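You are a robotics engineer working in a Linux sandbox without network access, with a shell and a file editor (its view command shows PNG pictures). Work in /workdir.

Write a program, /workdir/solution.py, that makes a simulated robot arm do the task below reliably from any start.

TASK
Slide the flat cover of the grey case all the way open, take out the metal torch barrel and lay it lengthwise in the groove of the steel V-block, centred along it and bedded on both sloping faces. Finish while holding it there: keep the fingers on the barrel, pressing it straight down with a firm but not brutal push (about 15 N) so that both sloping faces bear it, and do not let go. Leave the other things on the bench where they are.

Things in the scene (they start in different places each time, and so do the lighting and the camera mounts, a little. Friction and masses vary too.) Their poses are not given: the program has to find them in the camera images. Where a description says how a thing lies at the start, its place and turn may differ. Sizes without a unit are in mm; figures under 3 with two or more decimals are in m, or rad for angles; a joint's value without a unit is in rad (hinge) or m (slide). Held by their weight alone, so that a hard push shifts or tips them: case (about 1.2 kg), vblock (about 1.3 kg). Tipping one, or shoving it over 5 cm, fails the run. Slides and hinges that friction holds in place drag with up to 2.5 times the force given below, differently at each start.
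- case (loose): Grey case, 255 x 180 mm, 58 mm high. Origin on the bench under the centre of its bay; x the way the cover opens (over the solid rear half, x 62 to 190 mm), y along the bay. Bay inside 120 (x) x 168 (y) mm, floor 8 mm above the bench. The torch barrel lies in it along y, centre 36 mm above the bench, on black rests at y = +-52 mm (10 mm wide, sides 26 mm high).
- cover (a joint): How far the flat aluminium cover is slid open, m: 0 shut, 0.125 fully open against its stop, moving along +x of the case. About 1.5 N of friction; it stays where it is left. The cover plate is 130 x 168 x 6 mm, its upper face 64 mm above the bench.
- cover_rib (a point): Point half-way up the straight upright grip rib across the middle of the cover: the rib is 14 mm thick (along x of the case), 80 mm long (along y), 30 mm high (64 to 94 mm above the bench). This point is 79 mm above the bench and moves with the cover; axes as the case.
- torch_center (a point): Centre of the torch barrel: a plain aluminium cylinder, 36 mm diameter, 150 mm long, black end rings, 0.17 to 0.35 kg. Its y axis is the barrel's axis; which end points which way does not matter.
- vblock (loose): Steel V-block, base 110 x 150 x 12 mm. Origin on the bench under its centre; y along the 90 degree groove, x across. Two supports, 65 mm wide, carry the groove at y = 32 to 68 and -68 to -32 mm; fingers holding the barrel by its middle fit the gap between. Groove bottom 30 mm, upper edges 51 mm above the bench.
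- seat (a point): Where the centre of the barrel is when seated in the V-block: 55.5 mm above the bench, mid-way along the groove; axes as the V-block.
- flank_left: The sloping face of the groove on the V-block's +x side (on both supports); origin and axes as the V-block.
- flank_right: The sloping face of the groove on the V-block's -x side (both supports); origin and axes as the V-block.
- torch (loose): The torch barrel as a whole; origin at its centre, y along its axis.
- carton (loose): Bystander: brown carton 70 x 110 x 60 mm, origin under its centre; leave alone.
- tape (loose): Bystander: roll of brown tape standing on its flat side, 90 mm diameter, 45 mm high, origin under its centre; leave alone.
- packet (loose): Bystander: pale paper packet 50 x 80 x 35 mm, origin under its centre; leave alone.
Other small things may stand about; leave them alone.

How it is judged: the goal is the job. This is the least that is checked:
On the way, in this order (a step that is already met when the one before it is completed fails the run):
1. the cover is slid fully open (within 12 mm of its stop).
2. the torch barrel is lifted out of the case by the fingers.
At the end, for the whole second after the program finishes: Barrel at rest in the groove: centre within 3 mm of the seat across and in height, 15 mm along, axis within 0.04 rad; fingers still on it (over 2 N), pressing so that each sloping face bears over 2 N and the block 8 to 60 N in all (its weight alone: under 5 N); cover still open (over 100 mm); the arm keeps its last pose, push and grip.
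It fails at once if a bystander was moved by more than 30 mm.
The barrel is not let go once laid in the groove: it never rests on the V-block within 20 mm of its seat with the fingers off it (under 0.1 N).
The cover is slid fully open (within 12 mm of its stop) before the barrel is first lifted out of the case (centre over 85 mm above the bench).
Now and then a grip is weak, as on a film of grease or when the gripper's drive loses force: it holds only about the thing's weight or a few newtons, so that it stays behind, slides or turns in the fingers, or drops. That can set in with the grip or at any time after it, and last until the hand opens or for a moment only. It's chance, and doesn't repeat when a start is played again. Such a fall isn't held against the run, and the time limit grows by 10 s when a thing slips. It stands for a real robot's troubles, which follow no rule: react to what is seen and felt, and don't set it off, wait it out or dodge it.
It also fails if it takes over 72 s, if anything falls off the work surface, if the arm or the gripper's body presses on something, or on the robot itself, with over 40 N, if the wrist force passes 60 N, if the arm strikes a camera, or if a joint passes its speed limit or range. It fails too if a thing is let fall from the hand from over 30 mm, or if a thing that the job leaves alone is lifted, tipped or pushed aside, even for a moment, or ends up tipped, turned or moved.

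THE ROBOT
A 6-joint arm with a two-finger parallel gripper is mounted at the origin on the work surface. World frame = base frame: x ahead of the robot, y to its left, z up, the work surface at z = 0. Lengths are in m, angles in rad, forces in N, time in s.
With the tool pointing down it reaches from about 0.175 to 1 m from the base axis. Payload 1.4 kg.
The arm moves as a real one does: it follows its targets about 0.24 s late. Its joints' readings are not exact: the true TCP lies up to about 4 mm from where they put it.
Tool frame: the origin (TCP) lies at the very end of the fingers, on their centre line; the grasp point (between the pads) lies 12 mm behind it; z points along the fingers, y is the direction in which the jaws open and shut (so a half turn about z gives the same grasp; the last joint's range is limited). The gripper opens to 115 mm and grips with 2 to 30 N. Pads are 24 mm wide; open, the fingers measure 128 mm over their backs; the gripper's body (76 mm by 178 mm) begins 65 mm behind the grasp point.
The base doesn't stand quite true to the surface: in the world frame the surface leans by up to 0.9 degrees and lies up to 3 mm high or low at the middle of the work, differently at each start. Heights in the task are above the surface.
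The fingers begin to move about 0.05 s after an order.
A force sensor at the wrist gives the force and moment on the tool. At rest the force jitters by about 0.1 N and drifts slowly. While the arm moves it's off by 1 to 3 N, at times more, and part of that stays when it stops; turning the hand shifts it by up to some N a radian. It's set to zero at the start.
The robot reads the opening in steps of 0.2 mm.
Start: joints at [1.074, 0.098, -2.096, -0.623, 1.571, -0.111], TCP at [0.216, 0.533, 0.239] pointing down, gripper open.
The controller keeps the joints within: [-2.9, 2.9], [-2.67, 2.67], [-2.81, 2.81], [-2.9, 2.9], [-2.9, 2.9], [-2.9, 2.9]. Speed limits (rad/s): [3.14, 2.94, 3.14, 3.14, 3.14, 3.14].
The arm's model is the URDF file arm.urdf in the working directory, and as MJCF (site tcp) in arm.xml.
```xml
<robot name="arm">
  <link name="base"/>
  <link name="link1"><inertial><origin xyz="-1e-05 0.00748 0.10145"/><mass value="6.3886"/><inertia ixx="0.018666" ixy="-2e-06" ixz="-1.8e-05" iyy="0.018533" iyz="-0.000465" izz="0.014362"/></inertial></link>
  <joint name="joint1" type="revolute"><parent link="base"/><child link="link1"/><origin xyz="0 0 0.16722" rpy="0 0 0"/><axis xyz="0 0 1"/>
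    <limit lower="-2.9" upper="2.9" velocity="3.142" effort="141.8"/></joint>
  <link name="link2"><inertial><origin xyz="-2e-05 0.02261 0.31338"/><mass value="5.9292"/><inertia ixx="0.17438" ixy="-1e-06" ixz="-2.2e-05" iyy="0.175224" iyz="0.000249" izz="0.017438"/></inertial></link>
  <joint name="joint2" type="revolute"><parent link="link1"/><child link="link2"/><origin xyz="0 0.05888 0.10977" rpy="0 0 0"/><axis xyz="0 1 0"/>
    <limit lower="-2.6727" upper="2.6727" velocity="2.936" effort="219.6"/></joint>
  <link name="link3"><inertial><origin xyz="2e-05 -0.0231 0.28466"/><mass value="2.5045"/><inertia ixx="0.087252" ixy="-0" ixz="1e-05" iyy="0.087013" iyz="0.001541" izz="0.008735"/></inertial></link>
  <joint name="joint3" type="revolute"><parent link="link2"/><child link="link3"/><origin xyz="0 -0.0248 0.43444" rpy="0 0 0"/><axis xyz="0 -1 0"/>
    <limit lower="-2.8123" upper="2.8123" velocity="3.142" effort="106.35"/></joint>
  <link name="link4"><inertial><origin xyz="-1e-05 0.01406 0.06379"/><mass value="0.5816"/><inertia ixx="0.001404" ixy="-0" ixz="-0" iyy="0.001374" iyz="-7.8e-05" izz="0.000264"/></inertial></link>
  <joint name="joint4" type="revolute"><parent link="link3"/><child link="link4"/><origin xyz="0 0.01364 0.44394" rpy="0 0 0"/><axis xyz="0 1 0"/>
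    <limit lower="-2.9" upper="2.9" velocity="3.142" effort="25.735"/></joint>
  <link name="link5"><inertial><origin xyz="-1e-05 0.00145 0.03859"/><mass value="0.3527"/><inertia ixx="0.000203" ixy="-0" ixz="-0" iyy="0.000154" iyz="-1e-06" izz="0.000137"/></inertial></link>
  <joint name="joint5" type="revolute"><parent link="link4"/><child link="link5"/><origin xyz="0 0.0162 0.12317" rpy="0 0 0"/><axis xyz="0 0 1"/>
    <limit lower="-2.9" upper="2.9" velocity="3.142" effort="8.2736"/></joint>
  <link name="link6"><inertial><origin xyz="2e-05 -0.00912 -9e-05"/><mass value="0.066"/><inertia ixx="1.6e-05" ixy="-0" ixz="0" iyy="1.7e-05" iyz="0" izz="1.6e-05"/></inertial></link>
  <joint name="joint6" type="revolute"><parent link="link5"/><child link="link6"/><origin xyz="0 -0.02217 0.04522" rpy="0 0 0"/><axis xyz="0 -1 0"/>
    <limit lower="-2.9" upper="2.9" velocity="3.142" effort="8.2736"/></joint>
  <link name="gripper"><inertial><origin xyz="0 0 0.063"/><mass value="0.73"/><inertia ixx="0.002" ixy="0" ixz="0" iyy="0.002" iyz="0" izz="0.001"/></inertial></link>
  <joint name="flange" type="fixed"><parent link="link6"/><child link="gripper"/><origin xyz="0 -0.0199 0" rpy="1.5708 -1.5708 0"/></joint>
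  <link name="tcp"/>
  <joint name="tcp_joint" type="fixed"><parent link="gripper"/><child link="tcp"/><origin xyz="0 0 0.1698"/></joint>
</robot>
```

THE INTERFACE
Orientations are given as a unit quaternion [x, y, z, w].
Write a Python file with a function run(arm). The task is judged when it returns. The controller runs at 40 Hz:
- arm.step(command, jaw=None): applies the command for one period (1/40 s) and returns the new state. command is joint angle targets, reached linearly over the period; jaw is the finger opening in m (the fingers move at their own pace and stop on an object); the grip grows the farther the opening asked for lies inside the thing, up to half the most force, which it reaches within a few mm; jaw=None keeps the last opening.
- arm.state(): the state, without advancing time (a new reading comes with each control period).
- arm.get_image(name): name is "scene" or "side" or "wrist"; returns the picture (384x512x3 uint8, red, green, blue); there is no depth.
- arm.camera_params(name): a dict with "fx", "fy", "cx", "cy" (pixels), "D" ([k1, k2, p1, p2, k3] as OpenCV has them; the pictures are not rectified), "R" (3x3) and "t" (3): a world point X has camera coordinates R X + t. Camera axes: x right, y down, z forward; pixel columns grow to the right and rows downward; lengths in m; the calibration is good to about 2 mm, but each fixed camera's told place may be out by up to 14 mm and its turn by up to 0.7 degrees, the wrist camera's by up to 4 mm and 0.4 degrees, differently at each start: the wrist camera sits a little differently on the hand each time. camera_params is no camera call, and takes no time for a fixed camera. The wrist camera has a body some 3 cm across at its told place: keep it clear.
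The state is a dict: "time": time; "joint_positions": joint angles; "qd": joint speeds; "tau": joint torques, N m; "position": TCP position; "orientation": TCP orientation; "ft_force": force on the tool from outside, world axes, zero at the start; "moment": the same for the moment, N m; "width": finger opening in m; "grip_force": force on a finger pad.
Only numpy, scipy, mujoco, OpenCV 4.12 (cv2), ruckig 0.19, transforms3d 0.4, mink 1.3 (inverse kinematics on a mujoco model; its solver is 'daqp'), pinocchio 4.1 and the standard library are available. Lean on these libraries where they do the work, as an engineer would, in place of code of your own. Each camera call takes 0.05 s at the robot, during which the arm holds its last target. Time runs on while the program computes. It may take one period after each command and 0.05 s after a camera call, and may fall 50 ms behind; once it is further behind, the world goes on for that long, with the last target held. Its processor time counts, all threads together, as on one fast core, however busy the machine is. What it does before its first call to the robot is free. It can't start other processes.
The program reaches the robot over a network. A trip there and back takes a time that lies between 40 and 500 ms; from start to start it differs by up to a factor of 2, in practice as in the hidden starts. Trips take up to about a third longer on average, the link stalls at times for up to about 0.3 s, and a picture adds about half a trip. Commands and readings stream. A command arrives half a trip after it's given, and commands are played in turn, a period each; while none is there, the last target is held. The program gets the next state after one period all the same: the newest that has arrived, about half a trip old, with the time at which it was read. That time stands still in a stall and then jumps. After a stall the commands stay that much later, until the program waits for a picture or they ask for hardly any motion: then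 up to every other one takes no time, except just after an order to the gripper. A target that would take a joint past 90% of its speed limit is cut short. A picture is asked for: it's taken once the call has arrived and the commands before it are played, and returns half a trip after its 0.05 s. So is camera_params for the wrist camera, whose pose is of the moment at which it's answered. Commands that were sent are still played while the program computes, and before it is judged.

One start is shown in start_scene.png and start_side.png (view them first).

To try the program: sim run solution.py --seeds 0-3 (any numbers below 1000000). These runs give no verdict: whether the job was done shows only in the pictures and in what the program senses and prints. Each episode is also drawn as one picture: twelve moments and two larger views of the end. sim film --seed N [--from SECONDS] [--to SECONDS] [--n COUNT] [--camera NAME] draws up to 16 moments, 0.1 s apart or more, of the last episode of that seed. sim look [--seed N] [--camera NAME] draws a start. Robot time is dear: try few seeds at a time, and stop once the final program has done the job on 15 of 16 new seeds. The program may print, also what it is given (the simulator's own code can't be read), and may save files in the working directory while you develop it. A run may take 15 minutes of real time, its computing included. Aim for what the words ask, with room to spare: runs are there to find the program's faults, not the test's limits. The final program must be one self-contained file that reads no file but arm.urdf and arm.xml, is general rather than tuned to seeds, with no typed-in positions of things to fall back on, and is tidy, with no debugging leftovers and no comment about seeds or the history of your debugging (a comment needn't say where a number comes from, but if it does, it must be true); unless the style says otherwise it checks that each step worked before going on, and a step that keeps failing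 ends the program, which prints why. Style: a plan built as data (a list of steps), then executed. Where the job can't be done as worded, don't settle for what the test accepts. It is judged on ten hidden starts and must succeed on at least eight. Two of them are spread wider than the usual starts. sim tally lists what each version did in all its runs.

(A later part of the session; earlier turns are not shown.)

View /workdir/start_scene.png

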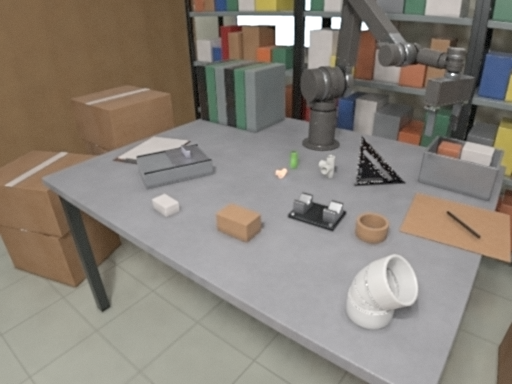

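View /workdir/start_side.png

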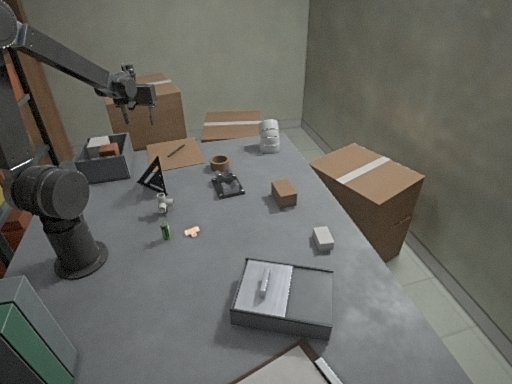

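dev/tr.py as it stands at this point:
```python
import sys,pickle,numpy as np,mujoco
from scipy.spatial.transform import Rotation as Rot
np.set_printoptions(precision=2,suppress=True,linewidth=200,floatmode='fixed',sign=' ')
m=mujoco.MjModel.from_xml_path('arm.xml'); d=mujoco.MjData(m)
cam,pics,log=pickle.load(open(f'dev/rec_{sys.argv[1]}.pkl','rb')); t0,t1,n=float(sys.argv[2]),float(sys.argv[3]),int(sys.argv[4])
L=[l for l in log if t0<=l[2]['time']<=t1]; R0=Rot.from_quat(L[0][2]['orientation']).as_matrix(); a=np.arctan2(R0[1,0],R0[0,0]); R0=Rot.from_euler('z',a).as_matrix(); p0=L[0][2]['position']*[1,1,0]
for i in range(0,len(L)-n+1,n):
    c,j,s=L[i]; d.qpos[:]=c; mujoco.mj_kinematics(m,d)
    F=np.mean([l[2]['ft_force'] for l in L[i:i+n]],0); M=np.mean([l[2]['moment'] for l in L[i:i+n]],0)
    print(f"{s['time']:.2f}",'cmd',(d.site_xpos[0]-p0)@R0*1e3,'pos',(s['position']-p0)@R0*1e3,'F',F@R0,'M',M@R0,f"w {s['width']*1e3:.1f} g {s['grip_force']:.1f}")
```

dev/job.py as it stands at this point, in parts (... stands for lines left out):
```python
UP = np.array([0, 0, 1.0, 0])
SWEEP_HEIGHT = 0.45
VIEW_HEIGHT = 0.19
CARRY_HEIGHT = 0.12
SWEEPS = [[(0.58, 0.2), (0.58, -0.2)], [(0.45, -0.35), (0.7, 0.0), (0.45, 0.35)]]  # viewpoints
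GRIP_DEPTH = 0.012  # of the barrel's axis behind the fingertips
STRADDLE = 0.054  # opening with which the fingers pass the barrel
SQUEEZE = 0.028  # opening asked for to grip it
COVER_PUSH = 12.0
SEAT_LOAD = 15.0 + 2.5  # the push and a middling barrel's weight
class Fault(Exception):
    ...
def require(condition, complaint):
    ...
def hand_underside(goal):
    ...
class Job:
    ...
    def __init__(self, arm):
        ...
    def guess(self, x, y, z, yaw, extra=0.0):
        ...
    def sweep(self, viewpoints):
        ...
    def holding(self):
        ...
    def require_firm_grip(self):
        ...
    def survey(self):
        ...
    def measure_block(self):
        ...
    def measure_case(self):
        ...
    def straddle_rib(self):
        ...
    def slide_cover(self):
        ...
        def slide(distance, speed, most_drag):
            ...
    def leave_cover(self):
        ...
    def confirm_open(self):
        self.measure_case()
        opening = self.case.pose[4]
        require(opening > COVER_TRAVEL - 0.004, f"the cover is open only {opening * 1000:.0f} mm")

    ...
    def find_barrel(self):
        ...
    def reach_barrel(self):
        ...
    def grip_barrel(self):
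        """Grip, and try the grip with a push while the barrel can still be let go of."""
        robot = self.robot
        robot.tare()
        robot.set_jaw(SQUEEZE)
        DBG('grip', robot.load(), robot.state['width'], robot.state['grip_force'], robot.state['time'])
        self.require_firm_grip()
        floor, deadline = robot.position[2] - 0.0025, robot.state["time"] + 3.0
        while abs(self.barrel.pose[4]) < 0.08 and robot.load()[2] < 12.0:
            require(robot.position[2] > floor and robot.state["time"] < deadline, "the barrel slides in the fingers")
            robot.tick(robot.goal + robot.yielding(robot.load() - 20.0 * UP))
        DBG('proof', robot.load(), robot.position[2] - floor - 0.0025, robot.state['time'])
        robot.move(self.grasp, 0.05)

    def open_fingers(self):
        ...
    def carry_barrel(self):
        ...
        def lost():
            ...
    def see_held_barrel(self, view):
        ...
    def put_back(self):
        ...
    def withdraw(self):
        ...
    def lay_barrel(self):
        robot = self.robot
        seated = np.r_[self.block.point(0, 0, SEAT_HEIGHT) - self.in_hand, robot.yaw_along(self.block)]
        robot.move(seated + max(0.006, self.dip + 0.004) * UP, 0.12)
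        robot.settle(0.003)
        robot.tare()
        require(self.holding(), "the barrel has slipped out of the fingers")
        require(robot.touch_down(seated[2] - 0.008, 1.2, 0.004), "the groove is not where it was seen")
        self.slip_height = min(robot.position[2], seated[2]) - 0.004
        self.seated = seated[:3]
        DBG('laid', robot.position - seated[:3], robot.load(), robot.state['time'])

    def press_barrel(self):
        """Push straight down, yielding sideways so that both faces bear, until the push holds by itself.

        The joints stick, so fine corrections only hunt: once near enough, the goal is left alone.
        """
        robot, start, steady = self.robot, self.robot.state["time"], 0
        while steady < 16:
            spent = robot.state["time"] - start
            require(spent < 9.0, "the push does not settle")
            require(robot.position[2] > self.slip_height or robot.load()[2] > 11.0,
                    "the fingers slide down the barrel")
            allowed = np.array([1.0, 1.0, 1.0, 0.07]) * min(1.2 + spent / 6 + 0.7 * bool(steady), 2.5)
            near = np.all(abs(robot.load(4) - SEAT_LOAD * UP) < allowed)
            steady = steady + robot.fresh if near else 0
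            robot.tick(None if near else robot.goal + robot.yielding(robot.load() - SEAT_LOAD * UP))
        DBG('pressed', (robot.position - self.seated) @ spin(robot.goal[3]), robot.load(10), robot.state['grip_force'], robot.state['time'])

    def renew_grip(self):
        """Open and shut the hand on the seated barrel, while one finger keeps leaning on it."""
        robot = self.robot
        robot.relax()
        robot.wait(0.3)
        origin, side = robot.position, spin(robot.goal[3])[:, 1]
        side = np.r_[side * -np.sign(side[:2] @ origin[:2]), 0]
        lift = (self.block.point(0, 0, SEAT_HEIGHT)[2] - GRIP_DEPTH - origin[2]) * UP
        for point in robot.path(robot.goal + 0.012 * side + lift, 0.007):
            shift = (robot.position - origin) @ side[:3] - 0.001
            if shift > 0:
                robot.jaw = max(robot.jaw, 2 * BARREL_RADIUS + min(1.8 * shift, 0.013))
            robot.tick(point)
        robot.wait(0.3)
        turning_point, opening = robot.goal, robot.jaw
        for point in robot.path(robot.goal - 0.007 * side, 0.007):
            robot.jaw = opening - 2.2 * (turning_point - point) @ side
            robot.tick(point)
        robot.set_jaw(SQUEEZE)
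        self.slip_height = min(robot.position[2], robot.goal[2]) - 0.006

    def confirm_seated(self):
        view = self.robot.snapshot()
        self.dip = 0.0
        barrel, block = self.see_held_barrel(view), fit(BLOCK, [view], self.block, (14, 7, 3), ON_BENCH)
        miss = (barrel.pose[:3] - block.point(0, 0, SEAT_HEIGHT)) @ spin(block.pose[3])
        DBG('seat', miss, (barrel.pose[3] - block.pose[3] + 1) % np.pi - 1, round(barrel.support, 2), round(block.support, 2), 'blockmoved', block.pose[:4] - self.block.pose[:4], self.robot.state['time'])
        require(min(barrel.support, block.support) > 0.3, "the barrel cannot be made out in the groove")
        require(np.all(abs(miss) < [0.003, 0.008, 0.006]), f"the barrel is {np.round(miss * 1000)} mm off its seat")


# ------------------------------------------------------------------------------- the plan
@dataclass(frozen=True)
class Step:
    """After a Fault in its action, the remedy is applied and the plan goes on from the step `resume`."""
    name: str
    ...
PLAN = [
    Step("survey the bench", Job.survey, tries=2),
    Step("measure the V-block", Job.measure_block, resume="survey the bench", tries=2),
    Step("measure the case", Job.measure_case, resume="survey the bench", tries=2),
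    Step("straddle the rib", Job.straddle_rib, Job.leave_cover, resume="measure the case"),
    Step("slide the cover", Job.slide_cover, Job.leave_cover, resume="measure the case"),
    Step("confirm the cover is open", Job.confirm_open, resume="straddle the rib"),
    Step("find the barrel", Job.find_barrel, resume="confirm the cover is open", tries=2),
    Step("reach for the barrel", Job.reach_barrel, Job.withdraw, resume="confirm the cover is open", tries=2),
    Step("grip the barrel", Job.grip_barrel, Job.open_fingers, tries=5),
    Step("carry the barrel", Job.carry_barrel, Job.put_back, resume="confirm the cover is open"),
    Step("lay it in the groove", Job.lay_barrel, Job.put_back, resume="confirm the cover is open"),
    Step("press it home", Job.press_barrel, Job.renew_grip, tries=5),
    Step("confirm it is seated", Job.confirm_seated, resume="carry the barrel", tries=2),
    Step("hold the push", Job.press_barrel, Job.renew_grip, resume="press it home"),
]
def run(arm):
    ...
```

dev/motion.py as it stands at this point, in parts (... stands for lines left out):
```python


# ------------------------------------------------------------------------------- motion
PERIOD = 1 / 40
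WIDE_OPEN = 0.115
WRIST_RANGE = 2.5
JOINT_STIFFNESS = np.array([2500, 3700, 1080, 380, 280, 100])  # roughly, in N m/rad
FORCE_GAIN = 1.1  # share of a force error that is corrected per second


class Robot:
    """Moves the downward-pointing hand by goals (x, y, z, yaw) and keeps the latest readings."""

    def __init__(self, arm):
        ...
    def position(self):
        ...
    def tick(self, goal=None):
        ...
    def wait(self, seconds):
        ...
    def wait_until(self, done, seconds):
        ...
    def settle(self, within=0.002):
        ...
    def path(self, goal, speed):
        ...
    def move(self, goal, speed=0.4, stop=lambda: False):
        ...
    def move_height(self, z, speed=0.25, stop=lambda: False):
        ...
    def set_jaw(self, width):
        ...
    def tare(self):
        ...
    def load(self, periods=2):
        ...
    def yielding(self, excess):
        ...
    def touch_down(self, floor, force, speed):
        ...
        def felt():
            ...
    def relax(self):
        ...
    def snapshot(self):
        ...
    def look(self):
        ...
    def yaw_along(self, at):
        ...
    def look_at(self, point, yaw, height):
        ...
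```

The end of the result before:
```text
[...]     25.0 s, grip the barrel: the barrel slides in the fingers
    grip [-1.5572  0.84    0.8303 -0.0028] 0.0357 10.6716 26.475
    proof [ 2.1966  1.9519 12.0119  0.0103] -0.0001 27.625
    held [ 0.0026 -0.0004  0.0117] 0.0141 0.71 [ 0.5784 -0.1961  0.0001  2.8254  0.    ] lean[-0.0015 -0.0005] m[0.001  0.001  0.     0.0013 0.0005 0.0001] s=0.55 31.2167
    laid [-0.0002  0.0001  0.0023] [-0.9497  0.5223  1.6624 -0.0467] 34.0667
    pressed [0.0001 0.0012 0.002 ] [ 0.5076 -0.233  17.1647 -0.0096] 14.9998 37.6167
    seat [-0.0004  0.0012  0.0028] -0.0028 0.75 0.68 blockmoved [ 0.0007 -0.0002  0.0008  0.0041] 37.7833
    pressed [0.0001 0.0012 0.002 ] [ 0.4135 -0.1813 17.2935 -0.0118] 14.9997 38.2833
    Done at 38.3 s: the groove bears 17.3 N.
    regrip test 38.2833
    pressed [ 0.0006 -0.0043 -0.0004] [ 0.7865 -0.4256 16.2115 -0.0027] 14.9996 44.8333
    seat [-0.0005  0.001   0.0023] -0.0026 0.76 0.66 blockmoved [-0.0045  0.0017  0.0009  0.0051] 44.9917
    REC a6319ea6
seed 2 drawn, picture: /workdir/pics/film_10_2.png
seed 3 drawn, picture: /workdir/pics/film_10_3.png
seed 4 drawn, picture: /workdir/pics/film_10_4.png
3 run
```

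```bash
cd /workdir; cat > dev/gf.py <<'E'
import sys,pickle,numpy as np
cam,pics,log=pickle.load(open(f'dev/rec_{sys.argv[1]}.pkl','rb')); t0,t1=map(float,sys.argv[2:4])
L=[l for l in log if t0<=l[2]['time']<=t1]
print(' '.join(f"{l[2]['width']*1e3:.1f}/{l[2]['grip_force']:.1f}" for l in L))
E
python dev/gf.py 18c6293d 36.7 41; python dev/gf.py 462df0f5 37.4 41.6; python dev/gf.py a6319ea6 38.6 42.6; python dev/tr.py 462df0f5 37 44 8; echo; python dev/tr.py a6319ea6 23.8 28.5 4
```

View /workdir/pics/film_10_3.png

```text
35.7/15.0 35.7/15.0 35.7/15.0 35.7/15.0 35.7/15.0 35.7/15.0 35.7/15.0 35.7/15.0 35.7/15.0 35.7/15.0 35.7/15.0 35.7/15.0 35.7/15.0 35.7/15.0 35.7/15.0 35.7/15.0 35.7/15.0 35.7/15.0 35.7/15.0 35.7/15.0 35.7/15.0 35.7/15.0 35.7/15.0 35.7/15.0 35.7/15.0 35.7/15.0 35.7/15.0 35.7/15.0 35.7/15.0 35.7/15.0 35.7/15.0 35.7/15.0 35.7/15.0 35.7/15.0 35.7/15.0 35.7/15.0 35.7/15.0 35.7/15.0 35.7/15.0 35.7/15.0 35.7/15.0 35.7/15.0 35.7/15.0 35.7/15.0 36.2/1.5 36.2/1.5 36.2/1.5 36.2/1.5 36.4/1.4 36.8/1.5 36.8/1.6 37.0/1.7 37.0/1.6 37.0/1.6 37.0/1.6 37.0/1.6 37.0/1.6 38.1/0.0 39.3/0.0 40.1/0.0 40.6/0.3 41.0/0.8 41.4/0.6 41.5/0.7 41.7/0.9 41.9/0.8 42.1/0.7 42.3/0.8 42.5/0.8 42.6/0.9 43.2/0.3 43.7/0.0 44.5/0.0 45.2/0.0 45.9/0.0 46.3/0.0 46.7/0.0 47.0/0.0 47.2/0.0 47.4/0.0 47.6/0.0 47.8/0.0 47.9/0.0 48.3/0.0 48.5/0.0 48.7/0.0 48.9/0.6 48.9/0.9 49.0/0.9 49.0/1.0 49.0/1.2 49.0/1.2 49.0/1.3 49.0/1.4 49.0/1.5 49.0/1.6 49.0/1.7 49.0/1.5 49.0/1.5 49.0/1.5 49.0/1.5 49.0/1.5 49.0/1.5 48.9/1.5 48.7/1.4 48.3/1.3 47.9/1.4 47.6/1.4 47.0/1.3 46.7/1.4 46.3/1.4 45.8/1.3 45.4/1.3 45.0/1.3 44.7/1.2 44.1/0.9 43.7/0.9 43.4/0.9 42.8/0.9 42.5/0.9 42.1/0.9 41.5/1.0 41.2/0.9 40.8/0.9 40.4/1.1 40.1/1.2 39.5/1.0 39.0/1.0 38.6/1.0 38.2/1.1 37.7/1.1 37.3/1.1 37.0/1.2 36.4/1.2 36.1/1.2 35.7/13.3 35.7/15.0 35.7/15.0 35.7/15.0 35.7/15.0 35.7/15.0 35.7/15.0 35.7/15.0 35.7/15.0 35.7/15.0 35.7/15.0 35.7/15.0 35.7/15.0 35.7/15.0 35.7/15.0 35.7/15.0 35.7/15.0 35.7/15.0 35.7/15.0 35.7/15.0 35.7/15.0 35.7/15.0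 35.7/15.0 35.7/15.0 35.7/15.0 35.7/15.0 35.7/15.0 35.7/15.0 35.7/15.0 35.7/15.0 35.7/15.0 35.7/15.0 35.7/15.0 35.7/15.0 35.7/15.0 35.7/15.0 35.7/15.0
35.7/15.0 35.7/15.0 35.7/15.0 35.7/15.0 35.7/15.0 35.7/15.0 35.7/15.0 35.7/15.0 35.7/15.0 35.7/15.0 35.7/15.0 35.7/15.0 35.7/15.0 35.7/15.0 35.7/15.0 35.7/15.0 35.7/15.0 35.7/15.0 35.7/15.0 35.7/15.0 35.7/15.0 35.7/15.0 35.7/15.0 35.7/15.0 35.7/15.0 35.7/15.0 35.7/15.0 35.7/15.0 35.7/15.0 35.7/15.0 35.7/15.0 35.7/15.0 35.7/15.0 35.7/15.0 35.7/15.0 35.7/15.0 35.7/15.0 35.7/15.0 35.7/15.0 35.7/15.0 35.7/15.0 35.7/15.0 35.7/15.0 35.7/15.0 35.7/15.0 35.7/15.0 35.7/15.0 35.7/15.0 35.7/15.0 35.7/15.0 35.7/15.0 35.7/15.0 35.7/15.0 35.7/15.0 35.9/2.8 36.2/1.5 36.4/1.3 36.8/1.8 37.0/1.5 37.3/1.6 37.5/1.4 38.1/1.6 38.6/1.7 39.5/1.3 40.1/0.5 41.4/0.4 41.9/0.2 43.0/0.0 43.9/0.0 44.5/0.0 45.6/0.0 46.3/0.0 46.8/0.0 47.8/0.0 48.3/0.0 48.5/0.0 48.7/0.0 48.9/0.0 48.9/0.0 48.9/0.0 49.0/0.0 49.0/0.0 49.0/0.0 49.0/0.0 49.0/0.0 49.0/0.2 49.0/0.6 49.0/0.8 49.0/0.8 49.0/0.8 49.0/0.9 49.0/0.9 49.0/1.0 49.0/1.0 49.0/1.1 49.0/1.1 49.0/1.2 48.9/1.4 48.7/1.5 48.3/1.5 48.1/1.6 47.6/1.4 47.4/1.7 46.8/1.4 46.5/1.4 46.3/1.6 45.8/1.4 45.2/1.3 44.8/1.3 44.5/1.3 44.1/1.3 43.6/1.2 43.2/1.2 42.8/1.1 42.5/1.0 41.9/0.9 41.5/0.9 41.4/1.1 40.8/1.0 40.3/1.0 39.9/1.0 39.7/1.0 39.2/1.0 38.8/1.0 38.2/1.0 37.9/1.0 37.5/1.0 37.1/1.0 36.8/1.1 36.2/1.1 35.9/3.6 35.7/15.0 35.7/15.0 35.7/15.0 35.7/15.0 35.7/15.0 35.7/15.0 35.7/15.0 35.7/15.0 35.7/15.0 35.7/15.0 35.7/15.0 35.7/15.0 35.7/15.0 35.7/15.0 35.7/15.0 35.7/15.0 35.7/15.0 35.7/15.0 35.7/15.0 35.7/15.0 35.7/15.0 35.7/15.0 35.7/15.0 35.7/15.0 35.7/15.0 35.7/15.0 35.7/15.0 35.7/15.0 35.7/15.0 35.7/15.0 35.7/15.0 35.7/15.0 35.7/15.0 35.7/15.0 35.7/15.0 35.7/15.0 35.7/15.0 35.7/15.0
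35.7/15.0 35.7/15.0 35.7/15.0 35.7/15.0 35.7/15.0 35.7/15.0 35.7/15.0 35.7/15.0 35.7/15.0 35.7/15.0 35.7/15.0 35.7/15.0 35.7/15.0 35.7/15.0 35.7/15.0 35.7/15.0 35.7/15.0 35.7/15.0 35.7/15.0 35.7/15.0 35.7/15.0 35.7/15.0 35.7/15.0 35.7/15.0 35.7/15.0 35.7/15.0 35.7/15.0 35.7/15.0 35.7/15.0 35.7/15.0 35.7/15.0 35.7/15.0 35.7/15.0 35.7/15.0 35.7/15.0 35.7/15.0 35.7/15.0 35.7/15.0 35.7/15.0 36.2/1.5 36.6/1.1 37.0/1.3 37.3/1.7 37.9/1.2 38.1/1.6 38.8/0.9 39.5/0.9 40.1/1.0 40.6/0.6 41.0/1.0 41.7/0.4 42.1/0.9 42.6/0.8 43.2/0.7 43.9/0.2 44.1/0.4 44.7/0.0 45.2/0.0 45.8/0.0 46.3/0.0 46.8/0.0 47.4/0.0 47.8/0.0 48.1/0.0 48.1/0.0 48.1/0.0 48.1/0.0 48.1/0.0 48.1/0.0 49.0/0.0 49.0/0.0 49.0/0.0 49.0/0.0 49.0/0.6 49.0/0.7 49.0/0.7 49.0/0.8 49.0/0.9 49.0/1.0 49.0/1.2 49.0/1.4 49.0/1.6 49.0/1.6 49.0/1.5 49.0/1.5 49.0/1.5 49.0/1.5 49.0/1.5 49.0/1.4 49.0/1.3 49.0/1.5 49.0/1.6 49.0/1.5 49.0/1.6 49.0/1.5 49.0/1.6 49.0/1.6 48.7/1.8 48.7/1.5 48.3/1.5 47.8/1.9 47.4/1.9 47.2/1.5 46.7/1.9 46.5/1.5 45.8/1.8 45.6/1.4 45.0/1.7 44.8/1.3 44.3/1.3 43.7/1.6 43.6/1.1 43.2/1.0 42.8/0.8 42.3/1.1 41.7/1.0 41.5/0.7 41.2/0.7 40.6/0.7 40.1/1.2 39.7/1.2 39.3/1.3 39.2/0.9 38.6/1.4 38.2/1.1 37.7/1.5 37.5/1.2 37.1/1.2 36.6/1.7 36.1/1.7 35.9/3.4 35.7/15.0 35.7/15.0 35.7/15.0 35.7/15.0 35.7/15.0 35.7/15.0 35.7/15.0 35.7/15.0 35.7/15.0 35.7/15.0 35.7/15.0 35.7/15.0 35.7/15.0 35.7/15.0 35.7/15.0 35.7/15.0 35.7/15.0 35.7/15.0 35.7/15.0 35.7/15.0 35.7/15.0 35.7/15.0 35.7/15.0 35.7/15.0 35.7/15.0 35.7/15.0 35.7/15.0 35.7/15.0 35.7/15.0
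37.02 cmd [ 2.51 -3.40 41.42] pos [  0.00   0.00  45.04] F [-0.49  0.46 13.21] M [ 0.02  0.06  0.03] w 35.7 g 15.0
37.23 cmd [ 1.62 -2.19 42.70] pos [-0.00  0.00 45.04] F [-0.43  0.46 13.33] M [ 0.02  0.06  0.03] w 35.7 g 15.0
37.42 cmd [  0.00   0.00  45.04] pos [-0.00  0.01 45.02] F [ 3.57 -3.67 17.13] M [-0.68 -0.64  0.00] w 35.7 g 15.0
37.62 cmd [  0.00   0.00  45.04] pos [-0.00  0.02 45.03] F [ 3.78 -4.37 13.04] M [-0.75 -0.65 -0.02] w 35.7 g 15.0
37.83 cmd [ 0.00 -0.92 44.80] pos [-0.10  0.11 45.05] F [ 3.54 -4.01 11.71] M [-0.67 -0.58 -0.02] w 35.7 g 15.0
38.02 cmd [ 0.00 -2.40 44.40] pos [-0.11  0.13 45.05] F [ 3.57 -2.00 10.29] M [-0.33 -0.59 -0.01] w 35.7 g 15.0
38.23 cmd [ 0.01 -3.89 44.01] pos [-0.11  0.09 45.08] F [ 1.74  3.20  5.44] M [ 0.58 -0.22  0.03] w 35.7 g 15.0
38.42 cmd [ 0.01 -5.38 43.61] pos [-0.25 -0.42 45.09] F [ 1.83  4.10  7.06] M [ 0.70 -0.23  0.01] w 35.7 g 15.0
38.62 cmd [ 0.01 -6.86 43.22] pos [-0.55 -1.36 45.07] F [ 1.07  3.97  5.96] M [ 0.70 -0.12  0.01] w 35.7 g 15.0
38.83 cmd [ 0.01 -8.35 42.83] pos [-0.27 -3.71 44.15] F [ 0.03  2.48  1.33] M [ 0.53  0.06  0.01] w 36.8 g 1.8
39.02 cmd [ 0.01 -9.83 42.43] pos [ 0.38 -7.55 42.41] F [ 0.29  0.25  0.34] M [ 0.03 -0.02  0.00] w 41.4 g 0.4
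39.23 cmd [  0.02 -11.32  42.04] pos [  0.73 -10.10  41.39] F [ 0.14  0.12 -0.01] M [-0.00 -0.03  0.00] w 47.8 g 0.0
39.42 cmd [  0.02 -12.00  41.86] pos [  0.14 -10.77  41.94] F [ 0.14  0.57 -0.22] M [ 0.10 -0.03 -0.00] w 49.0 g 0.0
39.62 cmd [  0.02 -12.00  41.86] pos [  0.08 -11.45  41.97] F [ 0.56  1.94 -0.17] M [ 0.35 -0.08 -0.01] w 49.0 g 0.8
39.82 cmd [  0.01 -10.89  41.86] pos [  0.06 -11.47  42.04] F [ 0.57  2.85  0.21] M [ 0.53 -0.07 -0.00] w 48.9 g 1.4
40.02 cmd [ 0.01 -9.41 41.86] pos [ -0.00 -11.39  42.13] F [ 1.11  2.56  0.02] M [ 0.47 -0.14 -0.01] w 46.3 g 1.6
40.23 cmd [ 0.01 -7.92 41.86] pos [ -0.26 -10.69  42.40] F [ 0.70  1.82 -0.41] M [ 0.35 -0.10 -0.00] w 42.8 g 1.1
40.42 cmd [ 0.01 -6.43 41.86] pos [-0.34 -9.04 42.28] F [ 0.15  1.91 -0.36] M [ 0.37  0.05  0.02] w 39.7 g 1.0
40.62 cmd [ 0.01 -5.01 41.86] pos [-0.31 -7.24 42.09] F [ 1.37 -2.59  4.38] M [-0.39 -0.21 -0.01] w 36.2 g 1.1
40.83 cmd [ 0.51 -5.61 41.25] pos [-0.36 -6.75 42.00] F [ 1.14 -4.48  6.76] M [-0.71 -0.21 -0.02] w 35.7 g 15.0
41.02 cmd [ 1.09 -6.43 40.50] pos [-0.46 -6.29 41.98] F [ 1.94 -4.66  8.44] M [-0.77 -0.34 -0.02] w 35.7 g 15.0
41.22 cmd [ 1.50 -7.00 39.99] pos [-0.55 -6.08 41.97] F [ 1.59 -3.84  9.53] M [-0.67 -0.29 -0.01] w 35.7 g 15.0
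41.42 cmd [ 1.97 -7.63 39.42] pos [-0.56 -6.08 41.97] F [ 0.51 -2.87  9.77] M [-0.54 -0.13 -0.01] w 35.7 g 15.0
41.62 cmd [ 2.31 -8.14 38.97] pos [-0.56 -6.08 41.96] F [-0.53 -1.94 10.24] M [-0.39  0.06 -0.01] w 35.7 g 15.0
41.83 cmd [ 2.52 -8.52 38.65] pos [-0.56 -6.08 41.96] F [-1.30 -1.11 10.84] M [-0.24  0.18 -0.02] w 35.7 g 15.0
42.02 cmd [ 2.62 -8.78 38.45] pos [-0.57 -6.07 41.96] F [-1.70 -0.55 11.34] M [-0.13  0.25 -0.02] w 35.7 g 15.0
42.23 cmd [ 2.64 -8.94 38.33] pos [-0.57 -6.06 41.95] F [-1.88 -0.29 11.78] M [-0.09  0.29 -0.02] w 35.7 g 15.0
42.42 cmd [ 2.62 -9.06 38.25] pos [-0.57 -6.06 41.95] F [-1.92 -0.21 12.14] M [-0.08  0.28 -0.01] w 35.7 g 15.0
42.62 cmd [ 2.58 -9.15 38.21] pos [-0.57 -6.06 41.95] F [-1.86 -0.34 12.61] M [-0.10  0.26  0.01] w 35.7 g 15.0
42.83 cmd [ 2.52 -9.23 38.19] pos [-0.57 -6.06 41.94] F [-1.71 -0.43 12.93] M [-0.12  0.23  0.01] w 35.7 g 15.0
43.02 cmd [ 2.45 -9.30 38.17] pos [-0.58 -6.06 41.94] F [-1.58 -0.57 13.25] M [-0.15  0.21  0.02] w 35.7 g 15.0
43.22 cmd [ 2.39 -9.37 38.15] pos [-0.58 -6.05 41.94] F [-1.39 -0.70 13.54] M [-0.17  0.18  0.02] w 35.7 g 15.0
43.42 cmd [ 2.34 -9.43 38.15] pos [-0.58 -6.05 41.94] F [-1.23 -0.79 13.78] M [-0.19  0.15  0.03] w 35.7 g 15.0

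23.82 cmd [ 0.05 -0.09 26.74] pos [  0.00   0.00  26.94] F [-0.40  0.31  0.20] M [ 0.01 -0.00 -0.00] w 52.2 g 0.0
23.93 cmd [ 0.05 -0.09 26.74] pos [ 0.02 -0.03 26.87] F [-0.42  0.31  0.11] M [ 0.01 -0.00 -0.00] w 39.3 g 0.0
24.02 cmd [ 0.17 -0.39 26.52] pos [ 0.04 -0.02 26.83] F [-0.40  0.16  0.62] M [-0.01 -0.01  0.00] w 35.7 g 15.0
24.12 cmd [ 0.41 -0.97 26.07] pos [ 0.04 -0.01 26.83] F [-0.26 -0.20  1.02] M [-0.08 -0.04 -0.01] w 35.7 g 15.0
24.22 cmd [ 0.65 -1.56 25.63] pos [  0.03   0.01  26.81] F [ 0.02 -0.96  2.05] M [-0.22 -0.09 -0.00] w 35.7 g 15.0
24.32 cmd [ 0.90 -2.17 25.18] pos [-0.02  0.13 26.79] F [-0.53 -0.39  3.21] M [-0.12 -0.01 -0.04] w 35.7 g 15.0
24.43 cmd [ 1.11 -2.72 24.78] pos [-0.01  0.08 26.75] F [-1.63  0.99  3.23] M [ 0.12  0.18 -0.05] w 35.7 g 15.0
24.52 cmd [ 1.28 -3.17 24.44] pos [ 0.17 -0.43 26.36] F [-2.03  1.07  3.06] M [ 0.16  0.23 -0.02] w 35.7 g 15.0
24.62 cmd [ 1.43 -3.62 24.10] pos [ 0.58 -1.42 25.66] F [-2.11  1.64  3.05] M [ 0.22  0.22 -0.01] w 35.7 g 15.0
24.72 cmd [ 1.57 -4.04 23.78] pos [ 0.88 -2.09 25.17] F [-1.63  3.11  3.56] M [ 0.45  0.16 -0.02] w 35.7 g 15.0
24.82 cmd [ 1.71 -4.37 23.51] pos [ 1.00 -2.27 24.98] F [-1.53  4.37  3.49] M [ 0.69  0.16 -0.02] w 35.7 g 15.0
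24.93 cmd [ 1.83 -4.63 23.27] pos [ 1.15 -2.45 24.78] F [-0.92  4.68  3.61] M [ 0.76  0.08 -0.01] w 35.7 g 15.0
25.02 cmd [ 1.97 -4.87 23.04] pos [ 1.46 -3.16 24.27] F [-0.77  4.85  3.54] M [ 0.75  0.07 -0.00] w 35.7 g 15.0
25.12 cmd [ 1.65 -3.80 23.81] pos [ 1.75 -3.85 23.78] F [-1.10  4.86  3.52] M [ 0.74  0.08  0.00] w 35.7 g 15.0
25.23 cmd [ 1.46 -3.16 24.27] pos [ 1.95 -4.35 23.39] F [-0.87  4.61  3.53] M [ 0.72  0.05  0.01] w 35.7 g 15.0
25.32 cmd [ 1.46 -3.16 24.27] pos [ 1.96 -4.38 23.36] F [-0.87  3.15  1.34] M [ 0.47  0.04 -0.00] w 35.7 g 15.0
25.42 cmd [ 1.46 -3.16 24.27] pos [ 2.26 -5.71 22.33] F [-0.59  0.49 -0.07] M [ 0.02 -0.00 -0.01] w 42.1 g 0.0
25.52 cmd [ 1.46 -3.16 24.27] pos [ 2.33 -5.89 22.18] F [-0.42  0.56  0.01] M [ 0.02 -0.00 -0.01] w 52.5 g 0.0
25.62 cmd [ 1.16 -2.51 24.79] pos [ 2.14 -5.43 22.48] F [-0.52  0.68 -0.15] M [ 0.03 -0.00 -0.01] w 53.8 g 0.0
25.73 cmd [ 0.10 -0.21 26.65] pos [ 1.75 -4.44 23.22] F [-0.43  0.34  0.01] M [ 0.01 -0.00 -0.00] w 54.0 g 0.0
25.82 cmd [ 0.05 -0.09 26.74] pos [ 1.34 -3.34 24.13] F [-0.33  0.56  0.03] M [ 0.02 -0.01 -0.01] w 54.0 g 0.0
25.92 cmd [ 0.05 -0.09 26.74] pos [ 0.83 -2.05 25.17] F [-0.54  0.50  0.22] M [ 0.02  0.00 -0.01] w 54.0 g 0.0
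26.02 cmd [ 0.05 -0.09 26.74] pos [ 0.28 -0.68 26.30] F [-0.69  0.44  0.03] M [ 0.01  0.00 -0.01] w 54.0 g 0.0
26.12 cmd [ 0.05 -0.09 26.74] pos [ 0.13 -0.29 26.65] F [-0.70  0.46  0.04] M [ 0.02  0.00 -0.01] w 54.0 g 0.0
26.23 cmd [ 0.05 -0.09 26.74] pos [ 0.15 -0.32 26.60] F [-0.69  0.47 -0.07] M [ 0.01 -0.00 -0.01] w 54.0 g 0.0
26.32 cmd [ 0.05 -0.09 26.74] pos [ 0.14 -0.29 26.58] F [-0.67  0.37 -0.14] M [ 0.02 -0.00 -0.01] w 54.0 g 0.0
26.42 cmd [ 0.05 -0.09 26.74] pos [ 0.11 -0.22 26.60] F [-0.91 -1.32  1.06] M [-0.24  0.03 -0.01] w 44.1 g 0.0
26.52 cmd [ 0.16 -0.43 26.50] pos [ 0.08 -0.35 26.56] F [-0.48 -2.01  1.19] M [-0.39 -0.02 -0.01] w 35.7 g 15.0
26.62 cmd [ 0.42 -1.12 26.00] pos [ 0.08 -0.36 26.59] F [-0.70 -1.61  0.53] M [-0.33  0.02 -0.01] w 35.7 g 15.0
26.72 cmd [ 0.68 -1.81 25.51] pos [ 0.09 -0.36 26.59] F [-0.83 -1.65  0.08] M [-0.34  0.04 -0.01] w 35.7 g 15.0
26.82 cmd [ 0.94 -2.50 25.00] pos [ 0.15 -0.41 26.63] F [-0.93 -0.39 -1.96] M [-0.11  0.04 -0.00] w 35.7 g 15.0
26.92 cmd [ 1.20 -3.20 24.49] pos [ 0.37 -0.62 26.62] F [-1.05  0.64 -0.25] M [ 0.08  0.05 -0.01] w 35.7 g 15.0
27.02 cmd [ 1.44 -3.79 24.04] pos [ 0.38 -0.66 26.55] F [-1.29  0.34  4.38] M [ 0.04  0.08 -0.00] w 35.7 g 15.0
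27.12 cmd [ 1.62 -4.27 23.69] pos [ 0.37 -0.67 26.49] F [-1.92  0.92  7.60] M [ 0.12  0.17 -0.00] w 35.7 g 15.0
27.22 cmd [ 1.74 -4.60 23.44] pos [ 0.37 -0.68 26.47] F [-2.24  1.49  9.08] M [ 0.21  0.23 -0.01] w 35.7 g 15.0
27.32 cmd [ 1.81 -4.86 23.24] pos [ 0.37 -0.70 26.46] F [-2.49  1.96  9.95] M [ 0.30  0.28  0.00] w 35.7 g 15.0
27.42 cmd [ 1.87 -5.06 23.08] pos [ 0.36 -0.71 26.45] F [-2.65  2.23 10.86] M [ 0.36  0.30  0.00] w 35.7 g 15.0
27.52 cmd [ 1.90 -5.22 22.95] pos [ 0.36 -0.72 26.44] F [-2.77  2.42 11.69] M [ 0.40  0.32 -0.00] w 35.7 g 15.0
27.62 cmd [ 1.92 -5.34 22.85] pos [ 0.35 -0.72 26.43] F [-2.90  2.50 12.33] M [ 0.42  0.34 -0.00] w 35.7 g 15.0
27.73 cmd [ 1.39 -3.86 23.95] pos [ 0.35 -0.72 26.42] F [-2.82  2.52 12.88] M [ 0.42  0.35  0.00] w 35.7 g 15.0
27.82 cmd [ 0.16 -0.41 26.50] pos [ 0.35 -0.72 26.42] F [-2.69  2.27 13.83] M [ 0.37  0.32 -0.00] w 35.7 g 15.0
27.93 cmd [ 0.05 -0.09 26.77] pos [ 0.34 -0.69 26.37] F [-0.58 -1.54 17.65] M [-0.34 -0.05 -0.00] w 35.7 g 15.0
28.02 cmd [ 0.05 -0.09 30.00] pos [ 0.33 -0.63 26.39] F [ 0.54 -2.31 12.36] M [-0.49 -0.23 -0.00] w 35.7 g 15.0
28.12 cmd [ 0.05 -0.09 42.13] pos [ 0.36 -0.64 26.48] F [-0.74  0.74  2.03] M [ 0.10  0.01 -0.00] w 35.7 g 15.0
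28.23 cmd [ 0.05 -0.09 57.12] pos [ 0.89 -1.94 26.92] F [-0.13  0.23 -3.45] M [ 0.00 -0.01 -0.01] w 35.7 g 15.0
28.32 cmd [ 0.05 -0.09 72.12] pos [ 1.03 -2.26 32.10] F [ 0.27  0.68 -2.86] M [ 0.01 -0.01 -0.01] w 35.7 g 15.0
28.42 cmd [ 0.05 -0.09 87.12] pos [ 0.62 -1.28 43.74] F [-0.84  0.58 -2.78] M [ 0.03  0.00 -0.00] w 35.7 g 15.0
```

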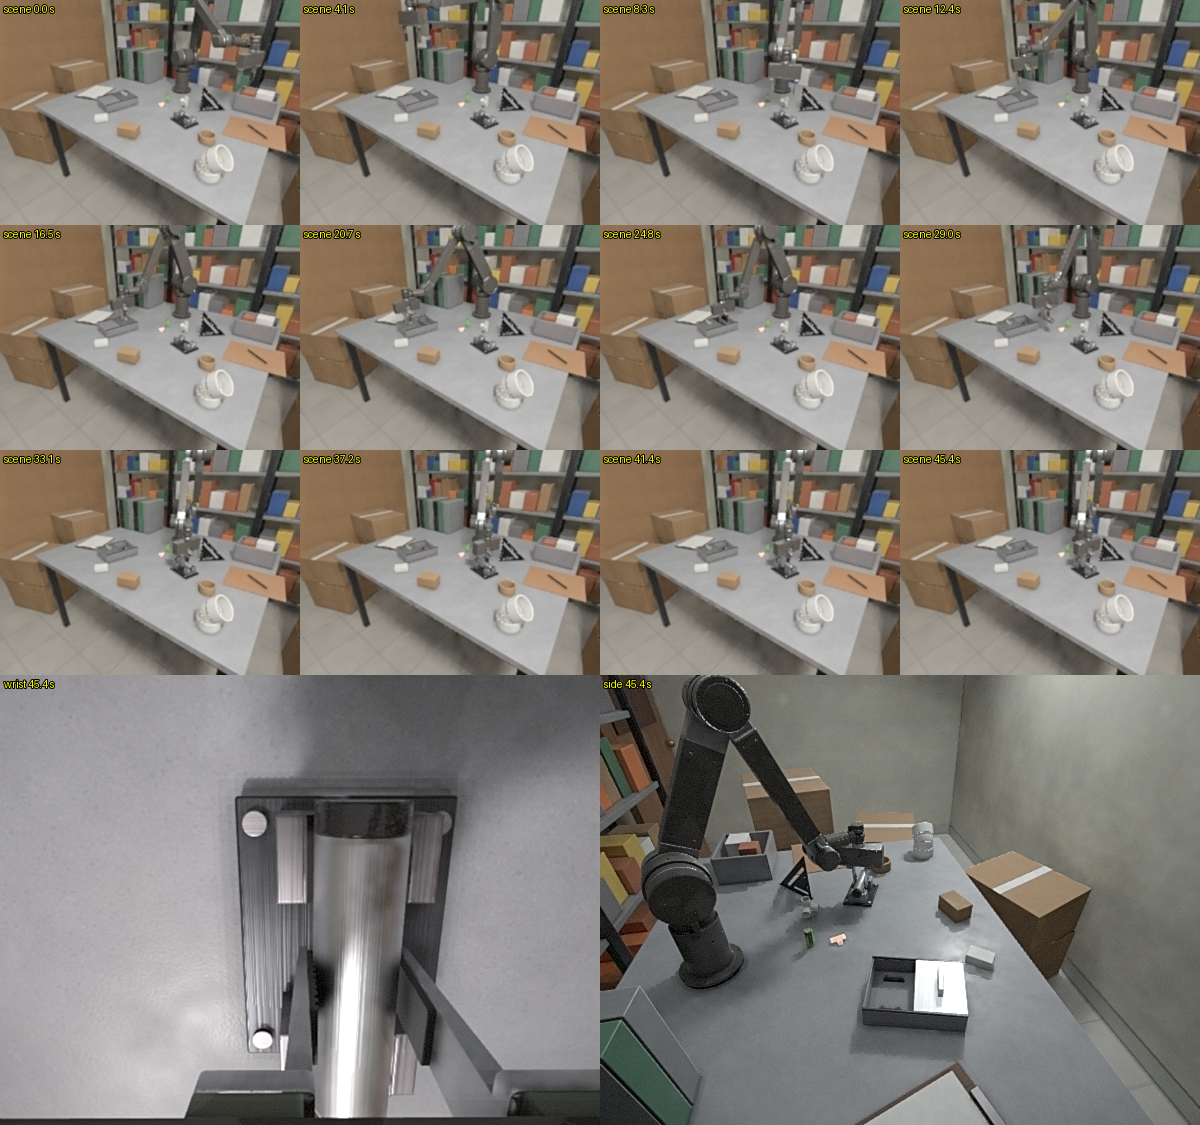

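```bash
cd /workdir; python - <<'E'
j=open('dev/job.py').read()
a=j.index("    def renew_grip"); b=j.index("    def confirm_seated")
j=j[:a]+'''    def renew_grip(self):
        """Open and shut the hand without letting go of the barrel in the groove.

        The barrel is first eased a little way up one face, so that its weight keeps it against one
        finger; the hand then moves sideways as the jaws open, so that this finger stays where it is.
        """
        robot, seat = self.robot, self.block.point(0, 0, SEAT_HEIGHT)
        side = np.r_[spin(robot.goal[3])[:, 1], 0]
        side *= np.copysign(1, (seat - robot.position) @ side[:3])
        nominal = seat[2] - GRIP_DEPTH
        robot.relax()
        robot.move(robot.goal + 0.0045 * side + 0.0035 * UP, 0.01)
        robot.wait(0.5)
        origin, shut = robot.position, robot.goal.copy()
        shut[2] = max(shut[2], nominal + 0.002)
        robot.jaw = 2 * BARREL_RADIUS

        def follow():
            wanted = 2 * (BARREL_RADIUS + max((robot.position - origin) @ side[:3], 0))
            leaning = robot.state["grip_force"] > 0.3
            robot.jaw = min(wanted, robot.jaw + 0.012 * PERIOD * leaning * robot.fresh)

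        robot.move(shut + 0.008 * side, 0.006, follow)
        robot.wait_until(follow, 0.3)
        robot.move(shut, 0.008, follow)
        robot.set_jaw(SQUEEZE)
        robot.move(shut - 0.003 * side, 0.015)
        robot.touch_down(nominal - 0.004, 1.2, 0.005)
        self.slip_height = min(robot.position[2], nominal) - 0.004

'''+j[b:]
j=j.replace("floor, deadline = robot.position[2] - 0.0025","floor, deadline = robot.position[2] - 0.0013").replace("- floor - 0.0025","- floor - 0.0013")
j=j.replace("max(0.006, self.dip + 0.004) * UP","(0.007 + max(self.dip - 0.003, 0)) * UP").replace("seated[2] - 0.008, 1.2, 0.004","seated[2] - 0.008, 1.2, 0.005")
j=j.replace("COVER_TRAVEL - 0.004","COVER_TRAVEL - 0.006")
j=j.replace("robot.tick(None if near else robot.goal + robot.yielding(robot.load() - SEAT_LOAD * UP))","excess = np.clip(robot.load() - SEAT_LOAD * UP, -8, 8)\n            robot.tick(None if near else robot.goal + robot.yielding(excess))")
open('dev/job.py','w').write(j)
m=open('dev/motion.py').read().replace("FORCE_GAIN = 1.1","FORCE_GAIN = 1.3")
open('dev/motion.py','w').write(m)
E
cat > dev/inject.py <<'E'

# dev only: emulated faults
def _inject(step, kind, delay=0.0):
    i=[s.name for s in PLAN].index(step); act=PLAN[i].action; st={'armed':True}
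    def wrapped(job):
        if st['armed']:
            st['armed']=False; rec=job.robot.arm; orig=rec.step; t0=job.robot.state['time']+delay; s={'on':True}
            def stp(c,jaw=None):
                t=job.robot.state['time']
                if s['on'] and t>=t0:
                    if kind=='weak':
                        if jaw>0.040: s['on']=False; print('weak cleared',round(t,2))
                        else: jaw=max(jaw,0.03588)
                    elif t<t0+.4: jaw=0.042
                return orig(c,jaw)
            rec.step=stp; print('inject',kind,round(t0,2))
        act(job)
    PLAN[i]=replace(PLAN[i],action=wrapped)
E
cat > dev/mk.sh <<'E'
cd /workdir; ( cat dev/vision.py dev/motion.py dev/job.py dev/dbg.py dev/inject.py; echo "$1"; cat dev/rec.py ) > dev/x.py
E
sh dev/mk.sh "_inject('press it home','weak')"; sim run dev/x.py --seeds 5-7
```

```text
seed 5: ran (45.83 s, 1.14 s of it while the program computed)
  peaks (forces smoothed over 0.04 s; joint_speed as a share of its limit): {'wrist_N': 17.61, 'joint_speed': 0.61}
  printed:
    survey [ 0.5287 -0.3345 -0.0054  6.0211  0.    ] lean[0.0014 0.001 ] m[0. 0. 0. 0. 0. 0.] s=0.79 [ 0.4692  0.1633 -0.0065  2.6904  0.    ] lean[0.0008 0.0003] m[0. 0. 0. 0. 0. 0.] s=0.61
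    block [ 0.4672  0.1638 -0.0018  2.6896  0.    ] lean[ 0.0031 -0.0007] m[-0.0012 -0.0006  0.     -0.     -0.0004 -0.0001] s=0.80
    case [ 0.4979 -0.3272 -0.0074  6.0201  0.0295] lean[ 0.0038 -0.0002] m[-0.0012 -0.0006  0.     -0.     -0.0004 -0.0001] s=0.66
    touch [0.     0.     0.0027] 15.6833
    slid [3.7 3.7 3.9 3.7 3.6 4.2 4.1 3.8 3.8 4.  4.  3.6 3.5 3.9] 0.0023 [-5.9292  1.6096 13.3995  0.0093] 18.7167
    case [ 0.5013 -0.3284 -0.0066  6.0211  0.1246] lean[0.0056 0.0001] m[-0.0012 -0.0006  0.     -0.     -0.0004 -0.0001] s=0.70
    barrel [ 0.5004 -0.3312  0.0307  6.0238  0.0017] lean[0.0058 0.    ] m[-0.0012 -0.0006  0.     -0.     -0.0004 -0.0001] s=0.89 [-0.0002 -0.0027  0.0013]
    grip [ 0.8848 -0.9684 -1.1331 -0.0009] 0.0357 10.2204 24.0917
    24.8 s, grip the barrel: the barrel slides in the fingers
    grip [-0.4925 -0.1551  0.1494 -0.0066] 0.0357 15.002 26.1333
    proof [ 1.749  -2.3624 12.0531 -0.0085] -0.0002 27.1167
    held [0.0002 0.0007 0.0108] 0.0134 0.86 [ 0.4654  0.1604 -0.0011  2.6913  0.    ] lean[ 0.0034 -0.0008] m[-0.0012 -0.0006  0.     -0.     -0.0004 -0.0001] s=0.62 31.1167
    laid [0.0003 0.     0.0009] [ 0.7851 -0.299   1.2494 -0.0354] 34.5
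    inject weak 34.5
    36.4 s, press it home: the fingers slide down the barrel
    weak cleared 38.08
    pressed [ 0.0027 -0.001   0.0004] [ 0.7138  0.1423 16.2551 -0.0274] 15.0002 43.7917
    seat [-0.0004  0.0057  0.0018] -0.0033 0.85 0.58 blockmoved [-0.0002  0.0035 -0.0015 -0.0011] 43.95
    pressed [ 0.0027 -0.001   0.0004] [ 0.665   0.0745 16.3185 -0.0288] 15.0 44.475
    Done at 44.5 s: the groove bears 16.3 N.
    REC ffb256c5
seed 6: ran (66.51 s, 1.54 s of it while the program computed)
  peaks (forces smoothed over 0.04 s; joint_speed as a share of its limit): {'wrist_N': 18.09, 'joint_speed': 0.6}
  printed:
    survey [0.4281 0.1555 0.0053 0.2294 0.    ] lean[0.0049 0.0046] m[0. 0. 0. 0. 0. 0.] s=0.75 [ 0.4807 -0.1827  0.0014  2.9774  0.    ] lean[-0.0002  0.0003] m[0. 0. 0. 0. 0. 0.] s=0.72
    block [ 0.482  -0.1832  0.005   2.9765  0.    ] lean[-0.0016  0.0011] m[ 0.0016 -0.0001  0.      0.0016 -0.0001 -0.    ] s=0.76
    case [0.428  0.1555 0.0077 0.2321 0.0026] lean[0.0068 0.0055] m[ 0.0016 -0.0001  0.      0.0016 -0.0001 -0.    ] s=0.83
    touch [ 0.0003  0.0001 -0.0017] 16.7333
    slid [1.5 1.7 1.8 2.3 1.5 1.8 2.3 2.1 2.6 2.1 1.7 2.4 2.5 1.8 2.  1.7 5.9] 0.0008 [-5.5886 -1.0735 15.895  -0.0012] 20.15
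    case [0.4311 0.1559 0.009  0.232  0.1227] lean[0.006  0.0052] m[ 0.0016 -0.0001  0.      0.0016 -0.0001 -0.    ] s=0.79
    barrel [ 0.43    0.1587  0.0453  0.2295 -0.001 ] lean[0.0059 0.0052] m[ 0.0016 -0.0001  0.      0.0016 -0.0001 -0.    ] s=0.78 [-0.0006  0.0033  0.0003]
    grip [-0.4084  0.0258 -1.3027 -0.0096] 0.0357 15.022 25.6333
    26.2 s, grip the barrel: the barrel slides in the fingers
    grip [0.4699 0.1993 0.9987 0.0054] 0.0357 15.0238 27.5583
    proof [ 1.78    0.6288 12.034  -0.0078] -0.0001 28.4833
    held [ 0.0016 -0.0002  0.0128] 0.0228 0.78 [ 0.4811 -0.1836  0.0057  2.9789  0.    ] lean[-0.0011  0.0017] m[ 0.0016 -0.0001  0.      0.0016 -0.0001 -0.    ] s=0.62 31.8417
    laid [-0.0001  0.0001  0.0032] [-0.2976  0.5883  1.3311 -0.0719] 34.5
    inject weak 34.5
    38.5 s, press it home: the fingers slide down the barrel
    weak cleared 40.23
    50.3 s, press it home: the fingers slide down the barrel
    pressed [-0.0044 -0.0067  0.0011] [ 0.8765  0.3188 16.3717  0.0198] 14.9982 58.05
    seat [ 0.0018 -0.0014  0.0165] -0.0012 0.79 0.52 blockmoved [-0.0048  0.0028 -0.0141  0.0028] 58.1833
    58.2 s, confirm it is seated: the barrel is [ 2. -1. 17.] mm off its seat
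    held [ 0.0024 -0.0004  0.0135] 0.0267 0.77 [ 0.4725 -0.1796  0.0002  2.982   0.    ] lean[-0.0014  0.0021] m[ 0.0016 -0.0001  0.      0.0016 -0.0001 -0.    ] s=0.58 59.9167
    laid [ 0.0003 -0.0002  0.0074] [ 0.0282  0.146   1.4795 -0.0439] 61.8
    pressed [0.0003 0.0011 0.0072] [ 0.4492 -0.6519 16.2735  0.0023] 14.9989 64.5
    seat [-0.0005  0.0004  0.0027] -0.0003 0.8 0.68 blockmoved [ 0.0005 -0.0002  0.0054 -0.0001] 64.6333
    pressed [0.0003 0.0011 0.0072] [ 0.4133 -0.633  16.3294  0.0048] 14.9989 65.1333
    Done at 65.1 s: the groove bears 16.3 N.
    REC bb51d70b
seed 7: ran (47.94 s, 1.16 s of it while the program computed)
  peaks (forces smoothed over 0.04 s; joint_speed as a share of its limit): {'wrist_N': 17.57, 'joint_speed': 0.65}
  printed:
    survey [ 0.4744 -0.1646 -0.0064  5.9236  0.    ] lean[-0.0023  0.003 ] m[0. 0. 0. 0. 0. 0.] s=0.75 [ 0.3964  0.2119 -0.0018  0.3299  0.    ] lean[0.0014 0.0004] m[0. 0. 0. 0. 0. 0.] s=0.64
    block [0.4011 0.2121 0.0014 0.3308 0.    ] lean[0.0046 0.0005] m[ 0.0021  0.0012 -0.      0.002   0.0007  0.0002] s=0.76
    case [ 0.4646 -0.1604 -0.0013  5.9253  0.0134] lean[-0.      0.0009] m[ 0.0021  0.0012 -0.      0.002   0.0007  0.0002] s=0.80
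    touch [0.     0.     0.0003] 16.9
    slid [3.7 3.7 3.8 4.3 3.9 4.5 4.3 4.2 4.4 4.5 4.4 3.3 3.9 4. ] 0.0019 [-6.8449  2.4232 14.4573  0.0154] 19.9917
    case [ 0.4676 -0.1611 -0.0003  5.9258  0.1243] lean[ 0.0019 -0.0017] m[ 0.0021  0.0012 -0.      0.002   0.0007  0.0002] s=0.81
    barrel [ 0.4663 -0.1628  0.0361  5.9261  0.0011] lean[ 0.002  -0.0017] m[ 0.0021  0.0012 -0.      0.002   0.0007  0.0002] s=0.89 [-0.0006 -0.0019  0.0004]
    grip [-0.3629  0.3636 -0.7534  0.003 ] 0.0357 15.0163 25.3833
    proof [ 2.6721 -1.7781 12.0094 -0.0137] -0.0002 26.45
    held [0.0024 0.0006 0.0121] 0.066 0.84 [0.401  0.2127 0.0026 0.3312 0.    ] lean[ 0.0049 -0.0001] m[ 0.0021  0.0012 -0.      0.002   0.0007  0.0002] s=0.61 30.1083
    laid [-0.0003 -0.0001  0.0033] [-2.3432 -0.7438  3.8111 -0.049 ] 33.225
    inject weak 33.23
    38.6 s, press it home: the fingers slide down the barrel
    weak cleared 40.25
    pressed [-0.0006  0.005   0.0017] [ 0.6053  0.1567 16.3734 -0.0034] 14.9996 45.875
    seat [-0.0017  0.0015  0.0042] 0.0087 0.75 0.65 blockmoved [-0.0033 -0.0019 -0.0016  0.0047] 46.0583
    pressed [-0.0006  0.005   0.0017] [ 0.5344  0.1575 16.4444 -0.0056] 14.9994 46.55
    Done at 46.5 s: the groove bears 16.5 N.
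    REC d4676169
seed 5 drawn, picture: /workdir/pics/film_13_5.png
seed 6 drawn, picture: /workdir/pics/film_13_6.png
seed 7 drawn, picture: /workdir/pics/film_13_7.png
3 run
```

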